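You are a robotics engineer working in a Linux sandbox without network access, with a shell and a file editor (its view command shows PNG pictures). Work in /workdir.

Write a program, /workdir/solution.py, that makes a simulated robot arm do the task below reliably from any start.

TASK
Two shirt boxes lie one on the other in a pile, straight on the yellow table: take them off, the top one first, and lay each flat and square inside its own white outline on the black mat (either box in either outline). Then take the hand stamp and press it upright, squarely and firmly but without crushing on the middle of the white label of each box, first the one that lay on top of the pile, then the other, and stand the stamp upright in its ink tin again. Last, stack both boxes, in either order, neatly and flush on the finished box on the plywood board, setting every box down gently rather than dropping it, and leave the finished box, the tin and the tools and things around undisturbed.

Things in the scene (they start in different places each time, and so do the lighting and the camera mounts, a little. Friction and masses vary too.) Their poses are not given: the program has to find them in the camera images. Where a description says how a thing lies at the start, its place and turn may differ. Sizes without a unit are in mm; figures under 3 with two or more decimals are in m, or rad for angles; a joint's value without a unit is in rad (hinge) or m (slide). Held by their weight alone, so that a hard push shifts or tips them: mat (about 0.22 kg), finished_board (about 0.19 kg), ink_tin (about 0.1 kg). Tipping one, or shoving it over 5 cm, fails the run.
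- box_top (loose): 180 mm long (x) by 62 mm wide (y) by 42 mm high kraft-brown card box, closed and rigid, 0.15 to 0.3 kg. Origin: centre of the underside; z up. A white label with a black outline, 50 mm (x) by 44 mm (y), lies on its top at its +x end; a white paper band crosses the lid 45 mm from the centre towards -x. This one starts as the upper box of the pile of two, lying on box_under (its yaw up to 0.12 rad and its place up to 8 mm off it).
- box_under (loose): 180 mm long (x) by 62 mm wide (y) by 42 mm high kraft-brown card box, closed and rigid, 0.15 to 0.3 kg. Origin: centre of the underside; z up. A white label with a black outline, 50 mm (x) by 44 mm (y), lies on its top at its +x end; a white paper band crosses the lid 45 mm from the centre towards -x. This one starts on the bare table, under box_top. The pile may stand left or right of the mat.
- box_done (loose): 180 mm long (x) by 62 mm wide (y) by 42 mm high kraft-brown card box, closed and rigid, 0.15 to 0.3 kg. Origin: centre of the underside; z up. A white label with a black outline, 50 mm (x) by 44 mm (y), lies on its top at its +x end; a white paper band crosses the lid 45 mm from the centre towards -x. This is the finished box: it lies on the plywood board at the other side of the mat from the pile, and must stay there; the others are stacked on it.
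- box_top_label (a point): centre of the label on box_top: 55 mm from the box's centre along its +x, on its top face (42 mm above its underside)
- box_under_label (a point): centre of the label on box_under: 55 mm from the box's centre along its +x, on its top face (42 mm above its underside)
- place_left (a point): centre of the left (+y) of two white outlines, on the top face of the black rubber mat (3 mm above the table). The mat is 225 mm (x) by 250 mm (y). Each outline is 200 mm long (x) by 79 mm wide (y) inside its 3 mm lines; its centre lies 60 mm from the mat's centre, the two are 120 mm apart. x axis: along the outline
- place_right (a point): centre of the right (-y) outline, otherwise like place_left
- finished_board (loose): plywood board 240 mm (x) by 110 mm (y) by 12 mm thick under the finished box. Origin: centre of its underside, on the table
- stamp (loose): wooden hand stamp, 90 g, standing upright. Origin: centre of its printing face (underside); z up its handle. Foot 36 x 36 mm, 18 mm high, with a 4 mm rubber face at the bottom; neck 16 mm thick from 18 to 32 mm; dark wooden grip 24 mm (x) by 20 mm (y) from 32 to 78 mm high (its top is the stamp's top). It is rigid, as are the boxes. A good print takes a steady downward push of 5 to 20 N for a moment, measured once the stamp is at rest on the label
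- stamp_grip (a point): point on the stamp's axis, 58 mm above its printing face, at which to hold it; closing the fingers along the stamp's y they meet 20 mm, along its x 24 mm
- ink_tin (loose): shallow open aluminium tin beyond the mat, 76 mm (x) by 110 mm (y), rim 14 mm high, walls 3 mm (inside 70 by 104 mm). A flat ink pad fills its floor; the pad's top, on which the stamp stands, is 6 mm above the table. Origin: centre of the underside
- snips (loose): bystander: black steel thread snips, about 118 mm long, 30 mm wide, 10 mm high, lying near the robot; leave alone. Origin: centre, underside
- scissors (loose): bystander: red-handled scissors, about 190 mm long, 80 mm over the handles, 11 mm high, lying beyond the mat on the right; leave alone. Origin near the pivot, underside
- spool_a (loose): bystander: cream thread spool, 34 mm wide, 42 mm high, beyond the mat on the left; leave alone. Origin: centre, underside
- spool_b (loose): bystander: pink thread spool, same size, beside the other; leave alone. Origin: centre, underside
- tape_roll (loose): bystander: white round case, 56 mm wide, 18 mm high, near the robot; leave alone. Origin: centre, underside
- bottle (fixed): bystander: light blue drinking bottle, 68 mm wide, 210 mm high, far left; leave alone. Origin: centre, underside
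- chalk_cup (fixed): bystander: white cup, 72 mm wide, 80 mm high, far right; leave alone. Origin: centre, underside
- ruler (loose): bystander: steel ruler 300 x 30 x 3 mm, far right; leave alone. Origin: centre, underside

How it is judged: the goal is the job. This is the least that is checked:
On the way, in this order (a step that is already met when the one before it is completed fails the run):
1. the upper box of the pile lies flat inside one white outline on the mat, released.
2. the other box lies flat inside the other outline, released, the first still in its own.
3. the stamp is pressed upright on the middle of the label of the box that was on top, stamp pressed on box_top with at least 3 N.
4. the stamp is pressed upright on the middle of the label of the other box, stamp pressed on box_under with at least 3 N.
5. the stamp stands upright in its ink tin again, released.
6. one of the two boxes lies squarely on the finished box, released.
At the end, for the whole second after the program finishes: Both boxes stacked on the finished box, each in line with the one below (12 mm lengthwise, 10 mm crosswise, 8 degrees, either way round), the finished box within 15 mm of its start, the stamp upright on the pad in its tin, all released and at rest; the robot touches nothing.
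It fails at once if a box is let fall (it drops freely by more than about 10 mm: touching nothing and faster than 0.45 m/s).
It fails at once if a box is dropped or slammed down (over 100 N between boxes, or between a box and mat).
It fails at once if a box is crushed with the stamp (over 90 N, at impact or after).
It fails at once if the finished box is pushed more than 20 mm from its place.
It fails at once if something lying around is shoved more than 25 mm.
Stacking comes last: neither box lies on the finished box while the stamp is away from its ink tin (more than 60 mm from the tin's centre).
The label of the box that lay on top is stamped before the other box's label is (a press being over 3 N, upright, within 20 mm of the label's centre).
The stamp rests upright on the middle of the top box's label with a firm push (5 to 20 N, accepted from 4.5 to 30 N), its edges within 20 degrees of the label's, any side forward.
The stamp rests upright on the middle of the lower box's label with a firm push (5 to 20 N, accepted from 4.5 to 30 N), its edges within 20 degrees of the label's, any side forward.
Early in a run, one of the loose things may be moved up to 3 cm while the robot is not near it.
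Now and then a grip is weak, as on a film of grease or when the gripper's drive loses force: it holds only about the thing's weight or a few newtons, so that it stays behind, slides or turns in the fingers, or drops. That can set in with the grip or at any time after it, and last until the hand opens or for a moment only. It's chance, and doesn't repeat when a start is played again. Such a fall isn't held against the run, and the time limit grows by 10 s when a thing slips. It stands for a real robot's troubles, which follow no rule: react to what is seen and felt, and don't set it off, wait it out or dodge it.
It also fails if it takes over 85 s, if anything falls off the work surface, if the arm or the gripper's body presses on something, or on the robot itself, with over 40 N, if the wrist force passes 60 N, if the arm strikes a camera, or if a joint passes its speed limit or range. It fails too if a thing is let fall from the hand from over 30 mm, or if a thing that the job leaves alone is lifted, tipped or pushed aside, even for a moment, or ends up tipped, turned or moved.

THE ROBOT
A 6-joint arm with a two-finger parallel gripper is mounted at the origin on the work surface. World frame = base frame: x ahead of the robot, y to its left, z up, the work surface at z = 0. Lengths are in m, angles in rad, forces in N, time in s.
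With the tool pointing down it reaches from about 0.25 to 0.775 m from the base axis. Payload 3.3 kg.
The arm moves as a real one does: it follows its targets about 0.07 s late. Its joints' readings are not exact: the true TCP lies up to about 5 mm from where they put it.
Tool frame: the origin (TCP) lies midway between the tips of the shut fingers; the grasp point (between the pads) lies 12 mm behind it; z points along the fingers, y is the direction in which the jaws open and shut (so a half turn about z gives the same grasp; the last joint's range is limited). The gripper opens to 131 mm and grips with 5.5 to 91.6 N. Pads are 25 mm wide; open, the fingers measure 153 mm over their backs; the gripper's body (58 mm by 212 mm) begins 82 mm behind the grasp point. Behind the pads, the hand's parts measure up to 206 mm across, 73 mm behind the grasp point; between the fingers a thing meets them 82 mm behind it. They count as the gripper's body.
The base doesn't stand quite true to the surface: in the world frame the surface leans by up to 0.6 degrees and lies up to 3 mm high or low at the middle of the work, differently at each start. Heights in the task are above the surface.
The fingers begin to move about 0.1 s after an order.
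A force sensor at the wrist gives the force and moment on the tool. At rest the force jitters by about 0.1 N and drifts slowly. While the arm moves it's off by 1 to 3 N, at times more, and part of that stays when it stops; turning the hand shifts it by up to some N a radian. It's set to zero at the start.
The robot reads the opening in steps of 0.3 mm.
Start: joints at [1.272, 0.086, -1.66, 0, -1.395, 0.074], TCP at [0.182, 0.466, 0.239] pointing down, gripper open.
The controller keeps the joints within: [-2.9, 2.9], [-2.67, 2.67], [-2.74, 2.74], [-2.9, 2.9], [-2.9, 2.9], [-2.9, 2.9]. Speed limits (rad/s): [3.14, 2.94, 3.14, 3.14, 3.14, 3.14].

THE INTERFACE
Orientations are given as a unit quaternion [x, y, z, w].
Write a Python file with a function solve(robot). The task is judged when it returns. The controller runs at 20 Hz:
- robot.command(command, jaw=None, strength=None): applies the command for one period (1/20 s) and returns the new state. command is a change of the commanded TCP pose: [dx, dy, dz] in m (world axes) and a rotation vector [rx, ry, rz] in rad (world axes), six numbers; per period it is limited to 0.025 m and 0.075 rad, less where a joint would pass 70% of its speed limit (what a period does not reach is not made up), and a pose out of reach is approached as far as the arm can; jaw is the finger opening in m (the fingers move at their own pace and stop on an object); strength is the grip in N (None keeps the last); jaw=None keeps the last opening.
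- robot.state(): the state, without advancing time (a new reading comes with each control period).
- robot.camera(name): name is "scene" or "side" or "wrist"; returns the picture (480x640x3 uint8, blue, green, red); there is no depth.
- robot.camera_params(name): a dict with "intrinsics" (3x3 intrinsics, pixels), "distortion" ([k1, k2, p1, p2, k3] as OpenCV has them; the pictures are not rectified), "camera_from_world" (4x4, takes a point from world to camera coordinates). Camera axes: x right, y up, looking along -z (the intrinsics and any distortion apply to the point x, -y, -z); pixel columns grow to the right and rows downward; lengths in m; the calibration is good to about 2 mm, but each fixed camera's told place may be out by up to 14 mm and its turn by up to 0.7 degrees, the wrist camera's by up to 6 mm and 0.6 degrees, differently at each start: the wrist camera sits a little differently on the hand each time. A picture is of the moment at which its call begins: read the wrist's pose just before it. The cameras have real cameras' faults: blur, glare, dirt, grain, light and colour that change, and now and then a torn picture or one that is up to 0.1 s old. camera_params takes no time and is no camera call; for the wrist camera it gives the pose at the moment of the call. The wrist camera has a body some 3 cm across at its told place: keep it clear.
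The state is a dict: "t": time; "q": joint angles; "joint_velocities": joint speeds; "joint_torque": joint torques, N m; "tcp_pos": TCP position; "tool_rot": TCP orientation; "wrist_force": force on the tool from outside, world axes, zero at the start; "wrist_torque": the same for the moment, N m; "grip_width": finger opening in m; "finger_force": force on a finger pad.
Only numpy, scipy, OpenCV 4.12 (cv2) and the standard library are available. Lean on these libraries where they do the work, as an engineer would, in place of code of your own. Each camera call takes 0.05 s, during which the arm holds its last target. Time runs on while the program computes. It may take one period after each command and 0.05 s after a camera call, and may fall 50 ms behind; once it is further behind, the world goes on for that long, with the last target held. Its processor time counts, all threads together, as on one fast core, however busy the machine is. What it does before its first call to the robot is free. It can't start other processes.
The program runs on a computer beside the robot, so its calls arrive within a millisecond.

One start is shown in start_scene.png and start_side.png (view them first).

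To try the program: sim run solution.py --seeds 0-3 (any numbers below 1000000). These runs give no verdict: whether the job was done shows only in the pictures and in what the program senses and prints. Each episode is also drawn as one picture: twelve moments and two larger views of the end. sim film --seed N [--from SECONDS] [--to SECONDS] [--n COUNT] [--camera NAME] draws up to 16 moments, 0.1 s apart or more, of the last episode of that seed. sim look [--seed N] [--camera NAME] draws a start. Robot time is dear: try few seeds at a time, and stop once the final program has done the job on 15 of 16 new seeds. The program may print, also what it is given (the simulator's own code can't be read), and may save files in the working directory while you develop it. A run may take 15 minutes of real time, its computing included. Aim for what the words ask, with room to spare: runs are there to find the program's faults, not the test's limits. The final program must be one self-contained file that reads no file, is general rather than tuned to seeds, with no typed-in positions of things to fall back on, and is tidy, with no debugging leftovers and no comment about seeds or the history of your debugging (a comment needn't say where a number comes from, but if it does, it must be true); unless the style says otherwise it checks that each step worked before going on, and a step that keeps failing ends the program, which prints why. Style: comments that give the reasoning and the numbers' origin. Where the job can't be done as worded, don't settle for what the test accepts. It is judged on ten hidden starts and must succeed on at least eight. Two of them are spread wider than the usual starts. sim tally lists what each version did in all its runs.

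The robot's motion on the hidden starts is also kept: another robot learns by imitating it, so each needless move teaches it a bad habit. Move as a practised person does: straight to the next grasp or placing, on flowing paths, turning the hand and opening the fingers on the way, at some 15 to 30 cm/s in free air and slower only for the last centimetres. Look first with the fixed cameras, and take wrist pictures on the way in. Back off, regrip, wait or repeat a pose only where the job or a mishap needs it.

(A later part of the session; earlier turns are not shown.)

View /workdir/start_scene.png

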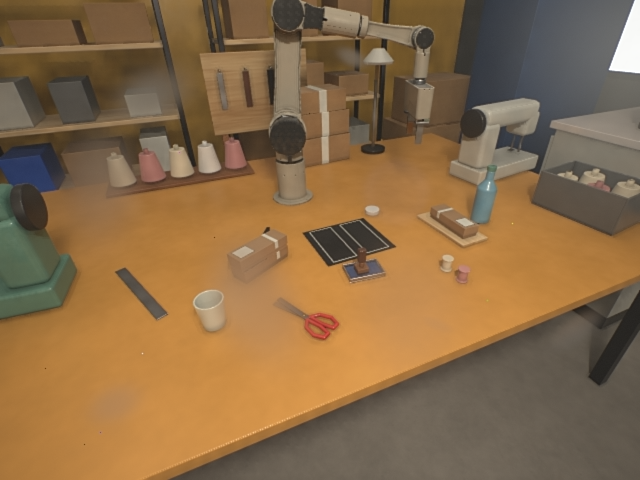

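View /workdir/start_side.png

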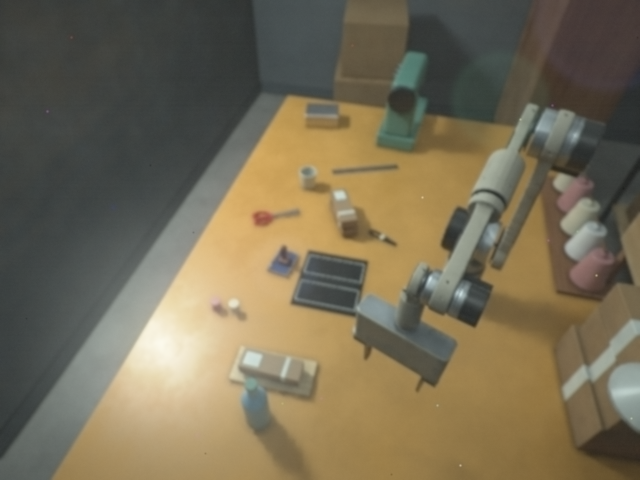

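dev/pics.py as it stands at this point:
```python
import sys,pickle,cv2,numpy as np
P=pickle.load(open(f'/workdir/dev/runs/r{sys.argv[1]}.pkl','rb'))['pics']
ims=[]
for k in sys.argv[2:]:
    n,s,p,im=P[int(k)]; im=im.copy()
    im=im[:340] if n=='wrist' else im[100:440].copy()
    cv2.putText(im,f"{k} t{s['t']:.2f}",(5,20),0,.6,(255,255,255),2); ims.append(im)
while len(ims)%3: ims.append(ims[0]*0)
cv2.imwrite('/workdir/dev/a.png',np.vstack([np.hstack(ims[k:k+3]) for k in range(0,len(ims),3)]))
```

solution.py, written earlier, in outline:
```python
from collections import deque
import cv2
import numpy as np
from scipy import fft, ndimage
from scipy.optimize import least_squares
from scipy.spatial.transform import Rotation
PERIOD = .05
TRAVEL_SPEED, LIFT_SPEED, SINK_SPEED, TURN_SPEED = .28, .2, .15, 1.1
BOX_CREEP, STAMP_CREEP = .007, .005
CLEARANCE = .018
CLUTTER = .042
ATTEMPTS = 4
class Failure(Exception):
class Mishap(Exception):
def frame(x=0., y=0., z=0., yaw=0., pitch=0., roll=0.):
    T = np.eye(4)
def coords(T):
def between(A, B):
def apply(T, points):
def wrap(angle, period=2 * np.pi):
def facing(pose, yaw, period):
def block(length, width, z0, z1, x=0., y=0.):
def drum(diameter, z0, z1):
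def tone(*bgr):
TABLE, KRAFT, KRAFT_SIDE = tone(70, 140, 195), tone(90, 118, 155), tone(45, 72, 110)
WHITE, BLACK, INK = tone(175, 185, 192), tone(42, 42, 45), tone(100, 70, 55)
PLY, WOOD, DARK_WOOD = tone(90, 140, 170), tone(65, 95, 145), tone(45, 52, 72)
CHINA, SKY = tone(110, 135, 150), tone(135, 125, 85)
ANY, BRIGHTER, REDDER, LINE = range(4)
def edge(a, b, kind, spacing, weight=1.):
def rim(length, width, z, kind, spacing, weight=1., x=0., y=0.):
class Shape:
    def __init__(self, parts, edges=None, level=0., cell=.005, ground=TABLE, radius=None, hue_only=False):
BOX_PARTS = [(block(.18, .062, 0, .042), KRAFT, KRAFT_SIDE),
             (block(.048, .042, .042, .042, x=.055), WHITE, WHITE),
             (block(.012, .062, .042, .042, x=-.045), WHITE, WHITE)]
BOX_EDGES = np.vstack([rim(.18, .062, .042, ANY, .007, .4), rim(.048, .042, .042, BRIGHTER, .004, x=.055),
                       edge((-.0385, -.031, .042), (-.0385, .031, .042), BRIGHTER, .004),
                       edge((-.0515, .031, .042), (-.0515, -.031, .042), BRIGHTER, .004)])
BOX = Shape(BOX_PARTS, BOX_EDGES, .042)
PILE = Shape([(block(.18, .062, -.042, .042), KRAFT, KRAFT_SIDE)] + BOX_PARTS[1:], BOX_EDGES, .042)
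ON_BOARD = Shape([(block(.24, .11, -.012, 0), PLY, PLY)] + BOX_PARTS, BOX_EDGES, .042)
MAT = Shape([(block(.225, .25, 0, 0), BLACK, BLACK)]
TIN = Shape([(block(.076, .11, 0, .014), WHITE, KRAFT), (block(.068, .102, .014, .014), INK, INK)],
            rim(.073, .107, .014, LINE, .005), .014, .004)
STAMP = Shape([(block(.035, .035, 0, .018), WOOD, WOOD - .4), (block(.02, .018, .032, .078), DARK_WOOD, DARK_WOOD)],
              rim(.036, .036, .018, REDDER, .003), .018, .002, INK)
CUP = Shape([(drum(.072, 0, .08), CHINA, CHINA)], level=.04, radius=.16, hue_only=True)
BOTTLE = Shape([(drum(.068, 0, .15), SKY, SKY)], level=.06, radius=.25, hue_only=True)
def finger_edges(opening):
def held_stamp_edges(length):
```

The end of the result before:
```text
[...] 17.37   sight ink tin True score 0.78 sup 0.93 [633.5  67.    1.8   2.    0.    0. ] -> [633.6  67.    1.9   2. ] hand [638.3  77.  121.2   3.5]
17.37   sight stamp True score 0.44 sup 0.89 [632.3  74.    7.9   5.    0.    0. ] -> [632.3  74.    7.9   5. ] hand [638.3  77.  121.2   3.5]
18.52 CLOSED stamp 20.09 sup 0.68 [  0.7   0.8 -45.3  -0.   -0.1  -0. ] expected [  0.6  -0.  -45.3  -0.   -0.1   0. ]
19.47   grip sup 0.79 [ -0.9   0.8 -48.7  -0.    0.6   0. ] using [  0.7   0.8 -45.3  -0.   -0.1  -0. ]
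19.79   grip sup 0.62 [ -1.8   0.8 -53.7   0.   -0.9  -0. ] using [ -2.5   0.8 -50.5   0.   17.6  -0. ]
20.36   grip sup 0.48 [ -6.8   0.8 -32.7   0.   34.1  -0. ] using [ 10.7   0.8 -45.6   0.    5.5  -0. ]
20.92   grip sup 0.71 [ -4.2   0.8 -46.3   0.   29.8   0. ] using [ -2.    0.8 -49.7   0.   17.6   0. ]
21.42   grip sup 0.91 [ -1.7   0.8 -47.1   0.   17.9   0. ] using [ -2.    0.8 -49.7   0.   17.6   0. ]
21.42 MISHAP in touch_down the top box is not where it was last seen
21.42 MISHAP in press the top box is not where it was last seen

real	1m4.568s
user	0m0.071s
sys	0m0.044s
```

```bash
cd /workdir; grep PIC dev/runs/r0.txt | tail -7; cat > dev/st.py <<'E'
import sys,pickle,numpy as np
np.set_printoptions(precision=1,suppress=True,linewidth=200)
L=pickle.load(open(f'/workdir/dev/runs/r{sys.argv[1]}.pkl','rb'))['states']
for c,j,s in L:
    if float(sys.argv[2])<=s['t']<=float(sys.argv[3]): print('%.2f'%s['t'],'cmd',c[:3]*1000,'%.1f'%np.degrees(c[5]),'tcp',s['tcp_pos']*1000,'F',s['wrist_force'],'M %.2f %.2f'%tuple(s['wrist_torque'][:2]),'jaw',j and round(j*1000),'w %.1f ff %.1f'%(s['grip_width']*1000,s['finger_force']))
E
python3 dev/st.py 1 7 8; cat dev/runs/r1.txt | grep -v PIC; python3 dev/st.py 0 4 5.6;python3 dev/st.py 0 7.6 9.4
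cat > dev/t6.py <<'E'
import sys,pickle; sys.path.insert(0,'/workdir')
from solution import *
P=pickle.load(open('/workdir/dev/runs/r0.pkl','rb'))['pics']
ims=[]
for n,s,p,im in P[-8:]:
    H=np.eye(4);H[:3,:3]=Rotation.from_quat(s['tool_rot']).as_matrix()*[1,-1,-1];H[:3,3]=s['tcp_pos']
    v=View(p,im); v.T=v.T@H@frame(-.0027,-.0024,.0045)@np.linalg.inv(H)
    o=cv2.resize(im,None,fx=5,fy=5,interpolation=cv2.INTER_CUBIC)
    for q in v.project(apply(H@frame(.0007,.0008,-.0453),held_stamp_edges(.024)[:,:3])): cv2.circle(o,tuple((q*5+2).astype(int)),1,(0,255,0),-1)
    ims.append(o[180*5:315*5,272*5:362*5])
cv2.imwrite('/workdir/dev/a.png',np.vstack([np.hstack(ims[k:k+4]) for k in (0,4)]))
E
python3 dev/t6.py
```

View /workdir/dev/a.png

```text
17.37 PIC 24 wrist
18.52 PIC 25 wrist
19.47 PIC 26 wrist
19.72 PIC 27 wrist
20.29 PIC 28 wrist
20.86 PIC 29 wrist
21.42 PIC 30 wrist
7.01 cmd [4.6 9.8 0.2] 2.7 tcp [462.5  10.7 114.7] F [-6.8 -0.4 -0.5] M -0.12 0.01 jaw 0.0 w 62.0 ff 18.0
7.06 cmd [ 4.7 10.   0. ] 2.8 tcp [467.5  20.3 115.2] F [-5.3 -0.4 -1.2] M -0.07 -0.06 jaw 0.0 w 62.0 ff 18.0
7.11 cmd [ 4.7 10.   0. ] 2.8 tcp [472.3  30.3 114.6] F [-5.4  1.5 -0.8] M -0.06 -0.14 jaw 0.0 w 62.0 ff 18.0
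7.16 cmd [ 4.7 10.  -0. ] 2.8 tcp [477.   40.4 113.7] F [-5.4  1.7 -1.5] M -0.04 -0.20 jaw 0.0 w 62.0 ff 18.0
7.21 cmd [ 4.6  9.8 -0.2] 2.7 tcp [481.6  50.5 112.9] F [-5.1  0.  -2.5] M -0.03 -0.24 jaw 0.0 w 62.0 ff 18.0
7.26 cmd [ 4.2  8.9 -0.8] 2.5 tcp [486.3  60.3 112.4] F [-4.2 -0.6 -1.5] M 0.00 -0.29 jaw 0.0 w 62.0 ff 18.0
7.31 cmd [ 3.4  7.3 -2. ] 2.0 tcp [491.   69.8 111.5] F [-4.1 -0.4 -0.6] M 0.05 -0.35 jaw 0.0 w 62.0 ff 18.0
7.36 cmd [ 3.3  7.  -6. ] 1.9 tcp [495.4  78.4 109.5] F [-4.7  0.2  1. ] M 0.05 -0.36 jaw 0.0 w 62.0 ff 18.0
7.46 cmd [ 1.2  2.6 -8.7] 0.7 tcp [500.8  89.5 100.8] F [-0.4  1.  -0. ] M 0.16 -0.67 jaw 0.0 w 62.0 ff 18.0
7.51 cmd [ 0.2  0.4 -5.1] 0.1 tcp [499.3  90.8  95.9] F [-5.2 -0.5 -1.9] M 0.07 -0.26 jaw 0.0 w 62.0 ff 18.0
7.56 cmd [ 0.   0.  -2.4] 0.0 tcp [498.5  91.4  91.3] F [-4.2 -0.1 -2.8] M 0.07 -0.38 jaw 0.0 w 62.0 ff 18.0
7.61 cmd [0.  0.  3.1] 0.0 tcp [498.7  91.4  88.2] F [-2.9 -0.2 -4.5] M 0.04 -0.56 jaw 0.0 w 62.0 ff 18.0
7.71 cmd [-0.1 -0.2  8.5] -0.0 tcp [498.5  91.2  88.6] F [-1.9 -0.1 -3.7] M 0.05 -0.62 jaw 0.0 w 62.0 ff 18.0
7.76 cmd [-0.3 -0.5  5. ] -0.1 tcp [496.9  90.8  92.1] F [-3.5 -1.4 -2.1] M 0.03 -0.45 jaw 0.0 w 62.0 ff 18.0
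7.81 cmd [-0.5 -0.9  2.1] -0.1 tcp [495.5  90.5  98.1] F [-4.9 -0.1  0.1] M 0.01 -0.29 jaw 0.0 w 62.0 ff 18.0
7.86 cmd [ 0.  0. -0.] 0.0 tcp [496.2  90.7 103.4] F [-4.2 -0.1  0.2] M 0.03 -0.32 jaw 92 w 62.0 ff 18.0
7.91 cmd [0. 0. 0.] 0.0 tcp [497.5  91.  106.1] F [-3.2 -0.3  0.4] M 0.05 -0.42 jaw 92 w 62.0 ff 18.0
7.96 cmd [0. 0. 0.] 0.0 tcp [498.   91.1 106.8] F [-3.2 -0.2  0.9] M 0.02 -0.32 jaw 92 w 67.1 ff 0.0
0.73 survey 
    mat [486.   36.    3.    3.6] 
    top box [ 364.  -308.    42.    80.6] 
    finished box [590.  250.   12.  -27.4] 
    ink tin [670.6  17.9   0.    0. ] 
 [[ 430.  590.   34.  170.]
 [ 430.  590.   18.  210.]
 [ 670. -484.   36.   80.]] [-1.9  3.6  2.3 -0.   0.   0. ]
3.36   sight top box False score 0.81 sup 0.88 [ 359.2 -307.9   44.4   78.1    0.     0. ] -> [ 359.2 -307.9   44.4   78.1] hand [ 322.9 -138.   154.7  -62.8]
3.56   sight top box True score 0.86 sup 0.78 [ 360.3 -308.8   41.8   78.2    0.     0. ] -> [ 360.3 -308.8   41.8   78.2] hand [ 335.1 -188.1  148.8  -74.1]
4.01   sight top box True score 0.64 sup 0.83 [ 361.1 -306.7   46.5   79.     0.     0. ] -> [ 360.7 -307.4   45.4   78.6] hand [ 357.4 -291.5  131.3  -98. ]
5.01 CLOSED top box 61.98 sup 0.53 [   0.2    0.   -13.9 -180.    -0.     0. ] expected [   0.2   -0.4  -13.9 -180.    -0.     0.1]
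6.46   grip sup 0.15 [  -5.7   -0.   -10.1 -180.   -17.7    0. ] using [ 11.6  -0.  -28.2 180.   15.2   0. ]
6.46   sight mat False score 0.70 sup 0.83 [506.4  34.8  -3.4   4.5  -0.8   2.1] -> [506.4  34.8  -3.4   4.5] hand [425.6 -80.4  74.1 -42.3]
6.61   grip sup 0.80 [ 11.4   0.  -27.9 180.   14.9   0. ] using [ 11.6  -0.  -28.2 180.   15.2   0. ]
6.61   sight mat True score 0.76 sup 0.97 [506.6  32.2  -2.4   4.2   0.6   1.3] -> [506.6  32.2  -2.4   4.2] hand [435.7 -52.2  74.6 -34.3]
7.41   grip sup 0.78 [ 12.7   0.  -27.6 180.   16.2   0. ] using [ 11.6  -0.  -28.2 180.   15.2   0. ]
7.41   sight mat False score 0.78 sup 1.00 [503.1  27.9   5.2   3.7   1.    0.6] -> [506.6  32.2  -2.4   4.2] hand [495.4  78.4 109.5   0.8]
7.66   grip sup 0.82 [ 13.9  -0.  -26.3 180.   17.2   0. ] using [ 11.6  -0.  -28.2 180.   15.2   0. ]
7.66   sight mat True score 0.75 sup 1.00 [502.8  27.4   4.2   3.4   0.6  -0. ] -> [502.8  27.4   4.2   3.4] hand [498.7  91.4  88.2   4.1]
7.81 TOUCH top box on mat 2.55 rel [   0.1    3.5   63.6 -179.3   -0.3    0. ]
8.06 MISHAP in lay the top box does not lie true
4.02 cmd [  4.7 -12.5  -1.6] -0.7 tcp [ 437.  -367.5  136.6] F [ 4.6 -4.4  0.6] M -0.18 -0.16 jaw 92 w 92.0 ff 0.0
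4.07 cmd [  4.2 -11.2  -2.2] -0.6 tcp [ 441.9 -380.2  135.1] F [ 5.1 -6.3  1.4] M -0.21 -0.17 jaw 92 w 92.0 ff 0.0
4.12 cmd [ 3.4 -9.  -3.2] -0.5 tcp [ 446.5 -392.   133.2] F [ 5.7 -7.2  0.7] M -0.27 -0.20 jaw 92 w 92.0 ff 0.0
4.17 cmd [ 3.1 -8.3 -7.3] -0.5 tcp [ 450.6 -402.3  130.2] F [ 6.  -8.2  1.6] M -0.32 -0.26 jaw 92 w 92.0 ff 0.0
4.27 cmd [ 1.1 -2.9 -9.9] -0.2 tcp [ 453.2 -412.6  120.3] F [ 5.2 -6.8  1.4] M -0.24 -0.17 jaw 92 w 92.0 ff 0.0
4.32 cmd [ 0.1 -0.3 -7.3] -0.0 tcp [ 454.3 -414.6  114.6] F [ 4.6 -5.7  1.1] M -0.20 -0.13 jaw 92 w 92.0 ff 0.0
4.37 cmd [ 0.   0.  -7.5] -0.0 tcp [ 455.9 -416.2  108.2] F [ 5.  -6.1  0.4] M -0.25 -0.22 jaw 92 w 92.0 ff 0.0
4.42 cmd [ 0.   0.1 -7.5] -0.0 tcp [ 456.1 -416.4  100.7] F [ 4.5 -5.6  0.5] M -0.21 -0.19 jaw 92 w 92.0 ff 0.0
4.47 cmd [ 0.   0.1 -7.5] -0.0 tcp [ 455.6 -416.    92.6] F [ 4.9 -4.8 -0.5] M -0.18 -0.15 jaw 92 w 92.0 ff 0.0
4.52 cmd [ 0.   0.  -7.2] -0.0 tcp [ 455.  -415.5   84.4] F [ 5.  -5.3 -0.5] M -0.18 -0.15 jaw 92 w 92.0 ff 0.0
4.57 cmd [ 0.   0.  -6.5] -0.0 tcp [ 454.7 -415.3   76.4] F [ 5.3 -5.2 -0.8] M -0.17 -0.17 jaw 92 w 92.0 ff 0.0
4.62 cmd [ 0.   0.  -5.2] -0.0 tcp [ 454.5 -415.1   69. ] F [ 5.  -5.8 -0.7] M -0.18 -0.15 jaw 92 w 92.0 ff 0.0
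4.67 cmd [ 0.   0.  -3.6] 0.0 tcp [ 454.3 -415.    62.8] F [ 5.  -6.2 -1.4] M -0.19 -0.15 jaw 92 w 92.0 ff 0.0
4.72 cmd [ 0.   0.  -2.1] 0.0 tcp [ 454.2 -414.8   58.1] F [ 4.8 -5.8 -1. ] M -0.18 -0.16 jaw 92 w 92.0 ff 0.0
4.77 cmd [ 0.   0.  -0.9] 0.0 tcp [ 454.1 -414.8   55.3] F [ 4.7 -5.8 -1.1] M -0.17 -0.18 jaw 0.0 w 92.0 ff 0.0
4.82 cmd [ 0.   0.  -0.2] 0.0 tcp [ 454.1 -415.    54.2] F [ 4.9 -5.5 -0.9] M -0.17 -0.15 jaw 0.0 w 92.0 ff 0.0
4.87 cmd [ 0.  0. -0.] 0.0 tcp [ 454.2 -415.3   54.2] F [ 5.1 -5.8  0.3] M -0.20 -0.18 jaw 0.0 w 86.9 ff 0.0
4.92 cmd [0. 0. 0.] 0.0 tcp [ 454.2 -415.4   54.2] F [ 5.1 -5.5  0.2] M -0.20 -0.17 jaw 0.0 w 77.5 ff 0.0
4.97 cmd [0. 0. 0.] 0.0 tcp [ 454.2 -415.4   54.2] F [ 5.  -5.5  0.1] M -0.19 -0.17 jaw 0.0 w 66.5 ff 0.0
5.02 cmd [0. 0. 0.] 0.0 tcp [ 454.2 -415.5   54.2] F [ 5.4 -5.7  1.3] M -0.06 -0.31 jaw 0.0 w 62.0 ff 18.0
5.07 cmd [0. 0. 0.] 0.0 tcp [ 454.2 -415.5   54.2] F [ 4.7 -6.   1. ] M -0.24 -0.13 jaw 0.0 w 62.0 ff 18.0
5.12 cmd [0. 0. 0.] 0.0 tcp [ 454.2 -415.5   54.2] F [ 4.8 -6.   1. ] M -0.21 -0.16 jaw 0.0 w 62.0 ff 18.0
5.22 cmd [0.  0.  0.3] 0.0 tcp [ 454.2 -415.5   54.2] F [ 4.8 -6.   1.1] M -0.20 -0.15 jaw 0.0 w 62.0 ff 18.0
5.27 cmd [-0.   0.1  1.2] 0.0 tcp [ 454.2 -415.5   54.2] F [ 4.9 -6.   1.1] M -0.20 -0.16 jaw 0.0 w 62.0 ff 18.0
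5.32 cmd [-0.   0.6  2.4] 0.0 tcp [ 454.1 -415.5   54.2] F [ 5.1 -6.1 -2.8] M -0.26 -0.20 jaw 0.0 w 62.0 ff 18.0
5.37 cmd [-0.1  2.1  3.5] 0.0 tcp [ 454.2 -415.6   55.1] F [ 5.3 -6.  -4.1] M -0.23 -0.20 jaw 0.0 w 62.0 ff 18.0
5.42 cmd [-0.1  4.5  3.9] 0.0 tcp [ 453.7 -415.    58. ] F [ 4.4 -6.9 -4.5] M -0.37 -0.10 jaw 0.0 w 62.0 ff 18.0
5.47 cmd [-0.2  7.5  3.4] 0.0 tcp [ 453.3 -412.5   62.5] F [ 4.2 -8.3 -2.9] M -0.45 -0.11 jaw 0.0 w 62.0 ff 18.0
5.52 cmd [-0.3 10.4  2.3] 0.1 tcp [ 453.5 -406.7   67.2] F [ 4.2 -8.8 -1.1] M -0.45 -0.16 jaw 0.0 w 62.0 ff 18.0
5.57 cmd [-0.4 12.5  1. ] 0.1 tcp [ 453.3 -397.2   70.9] F [ 5.1 -8.7 -1. ] M -0.45 -0.24 jaw 0.0 w 62.0 ff 18.0
7.62 cmd [ 0.3 -0.1 -0.2] -0.0 tcp [460.   72.1  72.8] F [ 5.3 -5.6 -3.3] M -0.23 -0.19 jaw 0.0 w 62.0 ff 18.0
7.67 cmd [ 0.4  0.1 -0.9] -0.1 tcp [460.   71.8  72.7] F [ 5.  -5.1 -2.8] M -0.19 -0.18 jaw 0.0 w 62.0 ff 18.0
7.72 cmd [ 0.7  0.1 -2.2] -0.1 tcp [460.   71.7  72.5] F [ 5.  -4.9 -2.2] M -0.19 -0.16 jaw 0.0 w 62.0 ff 18.0
7.77 cmd [ 0.8  0.2 -3.8] -0.1 tcp [459.6  71.5  71.3] F [ 3.7 -5.2 -1.7] M -0.20 -0.04 jaw 0.0 w 62.0 ff 18.0
7.82 cmd [ 0.8  0.2 -5.3] -0.1 tcp [460.5  71.6  68.5] F [ 4.2 -5.  -1.8] M -0.21 -0.06 jaw 0.0 w 62.0 ff 18.0
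7.87 cmd [ 0.6  0.1 -6.6] -0.1 tcp [462.9  72.1  64.2] F [ 5.  -5.1 -1.2] M -0.17 -0.14 jaw 0.0 w 62.0 ff 18.0
7.92 cmd [ 0.3  0.1 -7.2] -0.0 tcp [465.1  72.6  58.3] F [ 5.7 -3.8 -0.7] M -0.15 -0.27 jaw 0.0 w 62.0 ff 18.0
7.97 cmd [ 0.1  0.  -7.2] -0.0 tcp [465.8  72.7  50.9] F [ 5.6 -4.9 -2. ] M -0.16 -0.24 jaw 0.0 w 62.0 ff 18.0
8.02 cmd [ 0.   0.  -6.4] 0.0 tcp [465.2  72.6  42.9] F [ 4.8 -5.7 -3.3] M -0.17 -0.19 jaw 0.0 w 62.0 ff 18.0
8.07 cmd [ 0.   0.  -5.2] 0.0 tcp [464.2  72.4  35.4] F [ 4.5 -4.5 -3.6] M -0.19 -0.16 jaw 0.0 w 62.0 ff 18.0
8.12 cmd [ 0.   0.  -3.7] 0.0 tcp [463.4  72.2  29. ] F [ 4.5 -5.  -3.7] M -0.18 -0.14 jaw 0.0 w 62.0 ff 18.0
8.17 cmd [ 0.   0.  -2.2] 0.0 tcp [462.7  72.   24.4] F [ 4.2 -5.3 -4. ] M -0.19 -0.14 jaw 0.0 w 62.0 ff 18.0
8.22 cmd [ 0.   0.  -1.1] 0.0 tcp [462.4  71.9  21.6] F [ 4.4 -5.1 -3.7] M -0.19 -0.13 jaw 0.0 w 62.0 ff 18.0
8.27 cmd [ 0.   0.  -0.5] 0.0 tcp [462.4  71.9  20.4] F [ 4.7 -5.3 -3.5] M -0.18 -0.13 jaw 0.0 w 62.0 ff 18.0
8.32 cmd [ 0.   0.  -0.4] 0.0 tcp [462.9  72.   20.3] F [ 4.9 -5.3 -2.5] M -0.17 -0.17 jaw 0.0 w 62.0 ff 18.0
8.37 cmd [ 0.   0.  -0.3] 0.0 tcp [463.2  72.1  20.3] F [ 4.8 -5.5 -2.6] M -0.18 -0.17 jaw 0.0 w 62.0 ff 18.0
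8.42 cmd [ 0.   0.  -0.4] 0.0 tcp [463.5  72.2  20.3] F [ 4.8 -5.2 -2.4] M -0.16 -0.15 jaw 0.0 w 62.0 ff 18.0
8.47 cmd [ 0.   0.  -0.4] 0.0 tcp [463.7  72.2  20.2] F [ 4.8 -5.3 -2.5] M -0.16 -0.17 jaw 0.0 w 62.0 ff 18.0
8.52 cmd [ 0.   0.  -0.3] 0.0 tcp [463.7  72.1  20.1] F [ 4.8 -5.2 -2.7] M -0.18 -0.15 jaw 0.0 w 62.0 ff 18.0
8.57 cmd [ 0.   0.  -0.4] 0.0 tcp [463.7  72.1  19.8] F [ 5.  -5.2 -2.6] M -0.17 -0.16 jaw 0.0 w 62.0 ff 18.0
8.62 cmd [ 0.   0.  -0.4] 0.0 tcp [463.6  72.1  19.5] F [ 4.9 -5.6 -2.7] M -0.16 -0.15 jaw 0.0 w 62.0 ff 18.0
8.67 cmd [ 0.   0.  -0.4] 0.0 tcp [463.5  72.1  19. ] F [ 4.9 -5.5 -2.8] M -0.16 -0.15 jaw 0.0 w 62.0 ff 18.0
8.72 cmd [ 0.   0.  -0.4] 0.0 tcp [463.4  72.   18.5] F [ 4.9 -5.3 -2.5] M -0.17 -0.15 jaw 0.0 w 62.0 ff 18.0
8.77 cmd [ 0.   0.  -0.3] 0.0 tcp [463.3  72.   18. ] F [ 5.2 -5.2 -2.8] M -0.18 -0.15 jaw 0.0 w 62.0 ff 18.0
8.82 cmd [ 0.   0.  -0.4] 0.0 tcp [463.2  72.   17.5] F [ 4.9 -5.1 -3. ] M -0.17 -0.15 jaw 0.0 w 62.0 ff 18.0
8.87 cmd [ 0.   0.  -0.4] 0.0 tcp [463.2  72.   17.4] F [ 0.6 -5.4 18.9] M 0.06 0.74 jaw 0.0 w 62.0 ff 18.0
8.92 cmd [0. 0. 0.] 0.0 tcp [463.2  72.   17.4] F [ 0.6 -5.3 19.1] M 0.05 0.75 jaw 92 w 62.0 ff 18.0
8.97 cmd [0. 0. 0.] 0.0 tcp [463.2  72.   17.4] F [ 0.6 -5.3 19.1] M 0.05 0.75 jaw 92 w 62.0 ff 18.0
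9.02 cmd [0. 0. 0.] 0.0 tcp [463.4  72.   17.1] F [ 5.4 -5.   0.8] M -0.16 -0.21 jaw 92 w 67.1 ff 0.0
9.07 cmd [0. 0. 0.] 0.0 tcp [463.5  72.1  16.9] F [ 4.6 -5.5 -0.3] M -0.18 -0.14 jaw 92 w 76.4 ff 0.0
9.17 cmd [0.  0.  0.3] 0.0 tcp [463.4  72.   16.7] F [ 4.8 -5.3 -0.1] M -0.17 -0.16 jaw 92 w 90.0 ff 0.0
9.22 cmd [0.  0.  1.2] 0.0 tcp [463.4  72.   16.7] F [ 4.8 -5.4  0. ] M -0.19 -0.15 jaw 92 w 91.1 ff 0.0
9.27 cmd [0.  0.  2.9] 0.0 tcp [463.4  72.   16.7] F [ 5.  -5.3 -0. ] M -0.18 -0.16 jaw 92 w 91.7 ff 0.0
9.32 cmd [0. 0. 5.] 0.0 tcp [462.6  71.9  17.3] F [ 5.8 -5.1 -1.5] M -0.16 -0.25 jaw 92 w 92.0 ff 0.0
9.37 cmd [-0.  -0.1  7.1] -0.0 tcp [460.1  71.3  20. ] F [ 4.6 -5.2 -2.2] M -0.18 -0.14 jaw 92 w 92.0 ff 0.0
```

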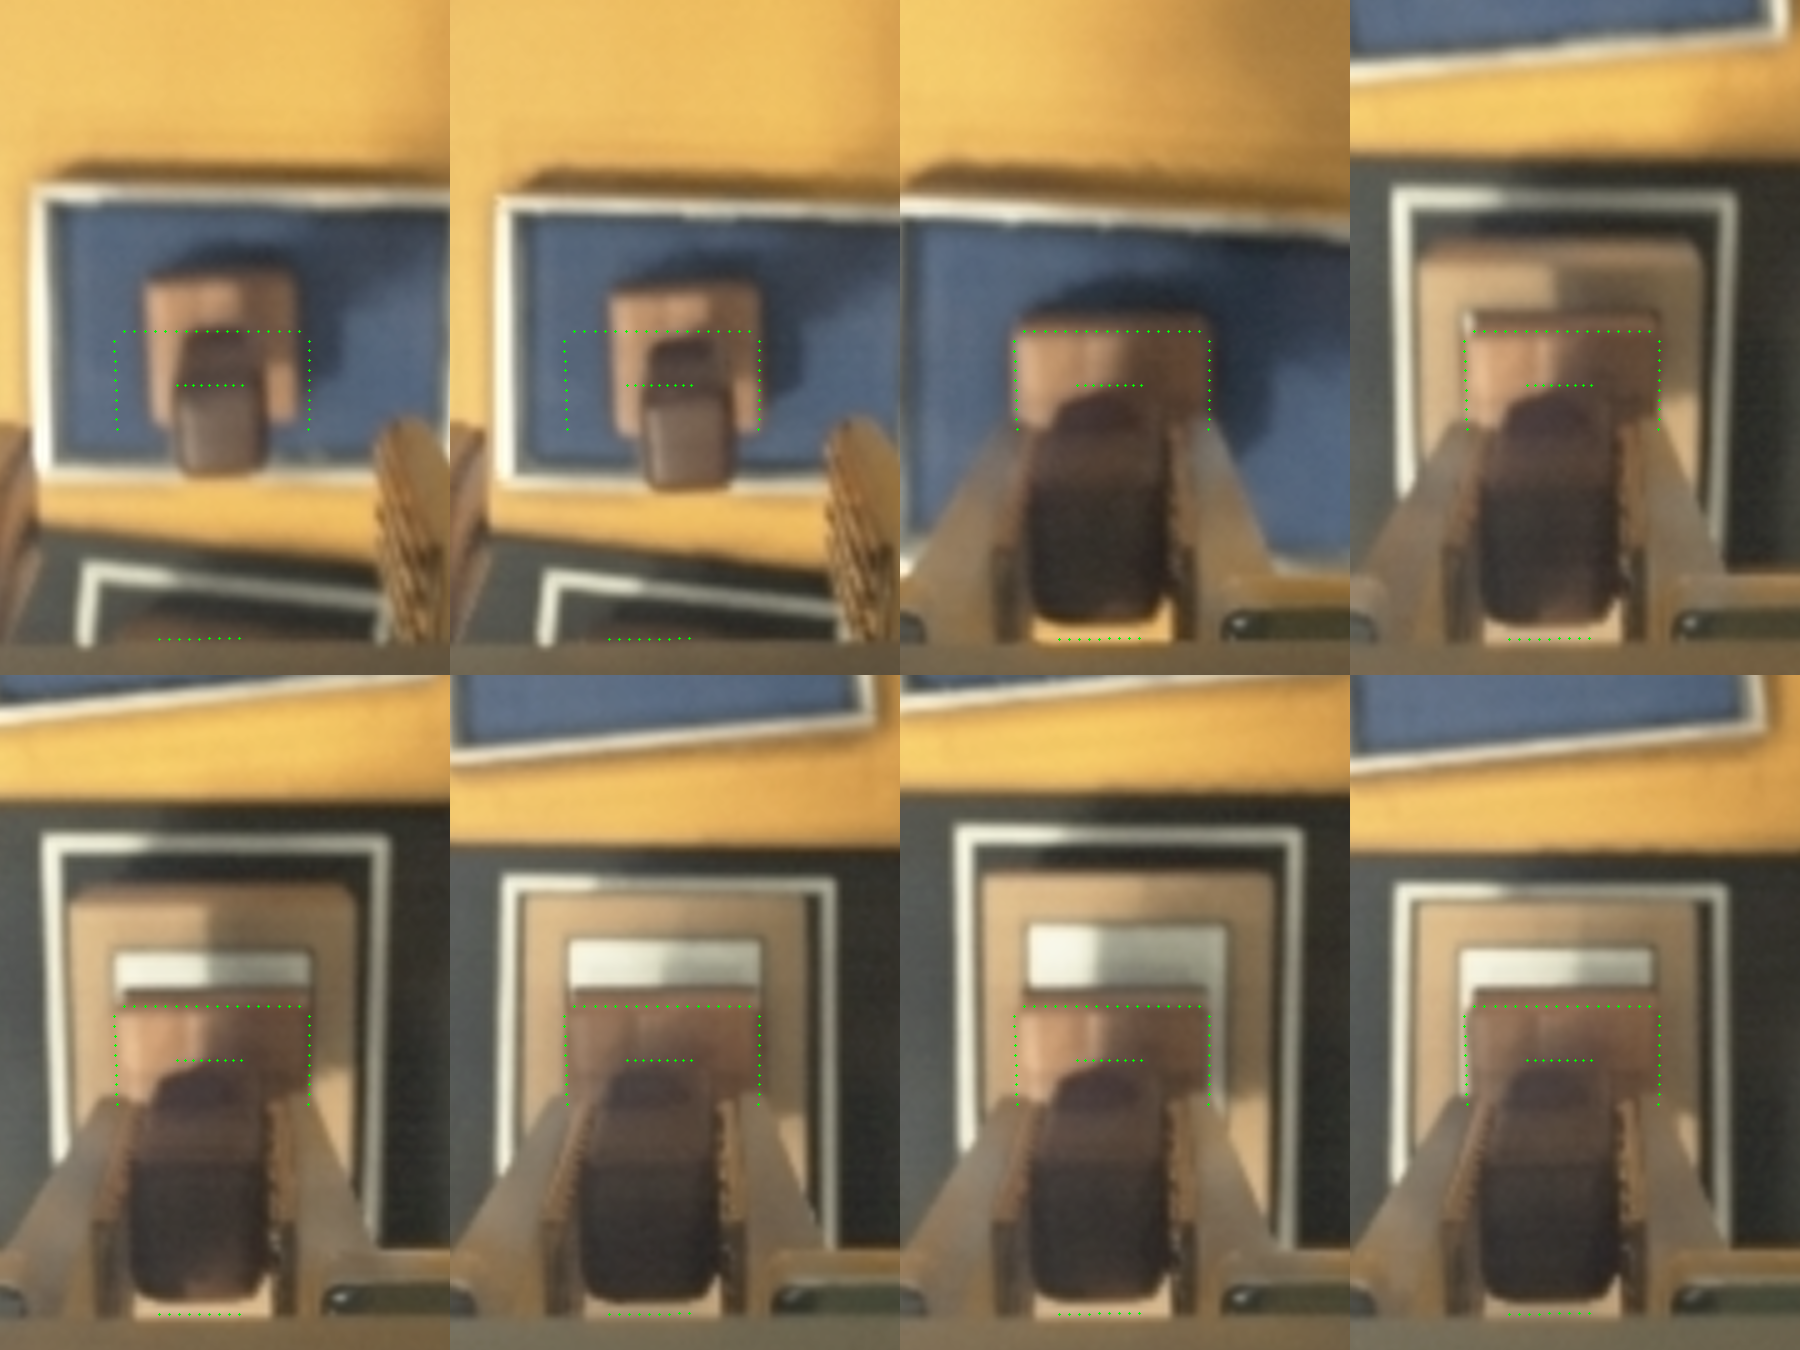

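```bash
cd /workdir; python3 dev/pics.py 1 3 4 5 6 7 8 9 10 11; sed -n 10,32p dev/runs/r0.txt | grep -v PIC;  python3 dev/st.py 1 4.6 6.5
```

View /workdir/dev/a.png

```text
 [ 459.  561.   18.  210.]
 [ 641. -417.   36.   80.]] [-2.7 -2.4  4.5  0.   0.   0. ]
3.52   sight top box False score 0.68 sup 0.90 [ 454.3 -416.5   40.7   -6.8    0.     0. ] -> [ 454.3 -416.5   40.7   -6.8] hand [ 385.6 -222.5  153.     6.9]
3.72   sight top box True score 0.62 sup 0.88 [ 454.4 -416.3   41.8   -6.6    0.     0. ] -> [ 454.4 -416.3   41.8   -6.6] hand [ 400.9 -272.8  147.6    2.5]
4.22   sight top box True score 0.75 sup 0.92 [ 454.5 -415.7   41.5   -6.7    0.     0. ] -> [ 454.4 -416.    41.5   -6.7] hand [ 450.6 -402.3  130.2   -5.7]
5.17 CLOSED top box 61.98 sup 0.94 [  0.9   0.9 -12.7   0.1  -0.   -0. ] expected [  0.3  -0.4 -12.7  -0.   -0.   -0. ]
6.77   grip sup 0.97 [  1.7   0.9 -12.8   0.1  -1.1  -0. ] using [  0.9   0.9 -12.7   0.1  -0.   -0. ]
6.77   sight mat False score 0.67 sup 0.49 [462.3  22.4   4.3  -9.4  -0.6   0.9] -> [436.   46.    3.   -3.7] hand [443.1 -74.8  73.9  -5.2]
7.07   grip sup 0.99 [  1.3   0.9 -12.7   0.1  -0.7  -0. ] using [  0.9   0.9 -12.7   0.1  -0.   -0. ]
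7.12   sight mat False score 0.72 sup 0.97 [456.5  12.    4.8  -3.4  -0.2   3.8] -> [456.5  12.    4.8  -3.4] hand [440.8   9.5  73.9  -4.8]
7.32   grip sup 0.97 [  1.1   0.9 -12.4   0.1  -0.3  -0. ] using [  0.9   0.9 -12.7   0.1  -0.   -0. ]
7.32   sight mat False score 0.79 sup 1.00 [457.2  23.    5.8  -3.6   0.5   1. ] -> [456.5  12.    4.8  -3.4] hand [438.6  60.   73.9  -4.4]
7.57   grip sup 0.99 [  1.3   0.9 -12.6   0.1  -0.6  -0. ] using [  0.9   0.9 -12.7   0.1  -0.   -0. ]
7.57   sight mat True score 0.81 sup 1.00 [459.8  12.7   4.4  -3.9   0.    0.7] -> [459.8  12.7   4.4  -3.9] hand [457.5  75.   73.8  -3.5]
8.87 TOUCH top box on mat 21.63 rel [ 0.3  0.2  0.2  0.  -0.1 -0. ]
4.61 cmd [ 0.   0.  -0.1] 0.0 tcp [ 360.9 -307.1   59.5] F [-5.4  6.2 -0.4] M 0.04 0.04 jaw 0.0 w 92.0 ff 0.0
4.66 cmd [ 0.  0. -0.] 0.0 tcp [ 361.  -307.2   59.4] F [-5.4  6.1  0.2] M 0.05 0.03 jaw 0.0 w 92.0 ff 0.0
4.71 cmd [0. 0. 0.] 0.0 tcp [ 361.1 -307.2   59.4] F [-5.4  6.   0.2] M 0.04 0.04 jaw 0.0 w 86.9 ff 0.0
4.76 cmd [0. 0. 0.] 0.0 tcp [ 361.1 -307.2   59.4] F [-5.4  6.1  0.2] M 0.04 0.02 jaw 0.0 w 77.5 ff 0.0
4.81 cmd [0. 0. 0.] 0.0 tcp [ 361.2 -307.3   59.4] F [-5.5  6.2  0.2] M 0.05 0.03 jaw 0.0 w 66.5 ff 0.0
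4.86 cmd [0. 0. 0.] 0.0 tcp [ 361.2 -307.3   59.4] F [-5.7  6.4  1. ] M 0.08 0.16 jaw 0.0 w 62.0 ff 18.0
4.91 cmd [0. 0. 0.] 0.0 tcp [ 361.2 -307.3   59.4] F [-5.7  6.3  1. ] M 0.08 0.16 jaw 0.0 w 62.0 ff 18.0
4.96 cmd [0. 0. 0.] 0.0 tcp [ 361.2 -307.3   59.4] F [-5.8  6.3  1. ] M 0.08 0.16 jaw 0.0 w 62.0 ff 18.0
5.06 cmd [0.  0.  0.3] 0.0 tcp [ 361.2 -307.3   59.4] F [-5.5  6.6  1. ] M 0.14 0.11 jaw 0.0 w 62.0 ff 18.0
5.11 cmd [0.  0.1 1.1] 0.0 tcp [ 361.2 -307.3   59.4] F [-5.1  6.6  0.5] M 0.16 0.03 jaw 0.0 w 62.0 ff 18.0
5.16 cmd [0.2 0.8 2.2] 0.2 tcp [ 361.1 -307.3   59.4] F [-5.3  6.4  0. ] M 0.11 0.05 jaw 0.0 w 62.0 ff 18.0
5.21 cmd [0.7 2.3 3.1] 0.6 tcp [ 361.1 -307.1   59.7] F [-5.1  5.1 -2.6] M -0.10 -0.01 jaw 0.0 w 62.0 ff 18.0
5.26 cmd [1.4 4.6 3.3] 1.2 tcp [ 360.8 -305.1   61.6] F [-6.5  5.5 -4.1] M -0.09 0.14 jaw 0.0 w 62.0 ff 18.0
5.31 cmd [2.2 7.2 2.8] 1.9 tcp [ 361.9 -301.4   65.1] F [-6.9  4.2 -2.1] M -0.14 0.12 jaw 0.0 w 62.0 ff 18.0
5.36 cmd [2.9 9.6 1.8] 2.5 tcp [ 364.5 -295.4   69.1] F [-6.2  3.1 -1.2] M -0.15 0.09 jaw 0.0 w 62.0 ff 18.0
5.41 cmd [ 3.4 11.2  0.7] 2.9 tcp [ 368.  -286.9   72.2] F [-6.7  3.9 -2. ] M -0.13 0.05 jaw 0.0 w 62.0 ff 18.0
5.46 cmd [ 3.6 12.   0.1] 3.1 tcp [ 371.7 -276.2   74. ] F [-5.8  4.6 -0.9] M -0.05 0.03 jaw 0.0 w 62.0 ff 18.0
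5.51 cmd [ 3.6 12.1  0. ] 3.2 tcp [ 375.2 -264.1   74.5] F [-5.8  5.  -1. ] M 0.00 0.03 jaw 0.0 w 62.0 ff 18.0
5.56 cmd [ 3.6 12.1  0. ] 3.2 tcp [ 378.3 -251.3   74.5] F [-4.4  5.1 -1. ] M 0.04 0.04 jaw 0.0 w 62.0 ff 18.0
5.61 cmd [ 3.6 12.1  0. ] 3.2 tcp [ 381.5 -238.7   74.2] F [-6.2  5.9 -2.2] M 0.07 0.05 jaw 0.0 w 62.0 ff 18.0
5.66 cmd [ 3.6 12.1  0. ] 3.2 tcp [ 384.8 -226.2   74.1] F [-5.6  4.7 -2.2] M 0.03 0.04 jaw 0.0 w 62.0 ff 18.0
5.71 cmd [ 3.6 12.1  0. ] 3.2 tcp [ 388.2 -213.9   74. ] F [-7.1  4.4 -3.5] M 0.04 0.04 jaw 0.0 w 62.0 ff 18.0
5.76 cmd [ 3.6 12.1  0. ] 3.2 tcp [ 391.7 -201.7   74. ] F [-7.   5.1 -2.2] M 0.03 0.04 jaw 0.0 w 62.0 ff 18.0
5.81 cmd [ 3.6 12.1  0. ] 3.2 tcp [ 395.2 -189.6   74.1] F [-7.   4.  -2.1] M 0.04 0.03 jaw 0.0 w 62.0 ff 18.0
5.86 cmd [ 3.6 12.1  0. ] 3.2 tcp [ 398.8 -177.5   74.1] F [-6.3  3.7 -1.4] M 0.02 0.03 jaw 0.0 w 62.0 ff 18.0
5.91 cmd [ 3.6 12.1  0. ] 3.2 tcp [ 402.3 -165.4   74.1] F [-7.5  4.7 -2.4] M 0.01 0.04 jaw 0.0 w 62.0 ff 18.0
5.96 cmd [ 3.6 12.1  0. ] 3.2 tcp [ 405.9 -153.3   74.1] F [-7.6  3.3 -2.7] M 0.01 0.04 jaw 0.0 w 62.0 ff 18.0
6.01 cmd [ 3.6 12.1  0. ] 3.2 tcp [ 409.4 -141.2   74.1] F [-6.9  3.2 -1.2] M 0.01 0.03 jaw 0.0 w 62.0 ff 18.0
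6.06 cmd [ 3.6 12.1  0. ] 3.2 tcp [ 413.  -129.1   74.2] F [-6.2  2.3 -0.5] M 0.02 0.05 jaw 0.0 w 62.0 ff 18.0
6.11 cmd [ 3.6 12.1  0. ] 3.2 tcp [ 416.6 -117.1   74.2] F [-6.5  4.  -1.7] M 0.02 0.02 jaw 0.0 w 62.0 ff 18.0
6.16 cmd [ 3.6 12.1  0. ] 3.2 tcp [ 419.8 -104.9   74.2] F [-5.4  3.1 -2.3] M 0.02 -0.00 jaw 0.0 w 62.0 ff 18.0
6.21 cmd [ 3.6 12.1  0. ] 3.2 tcp [422.7 -92.8  74.1] F [-6.5  2.9 -1.1] M 0.01 0.01 jaw 0.0 w 62.0 ff 18.0
6.26 cmd [ 4.8 15.8  0. ] 4.1 tcp [425.6 -80.4  74.1] F [-6.8  1.5 -0.7] M -0.14 0.12 jaw 0.0 w 62.0 ff 18.0
```

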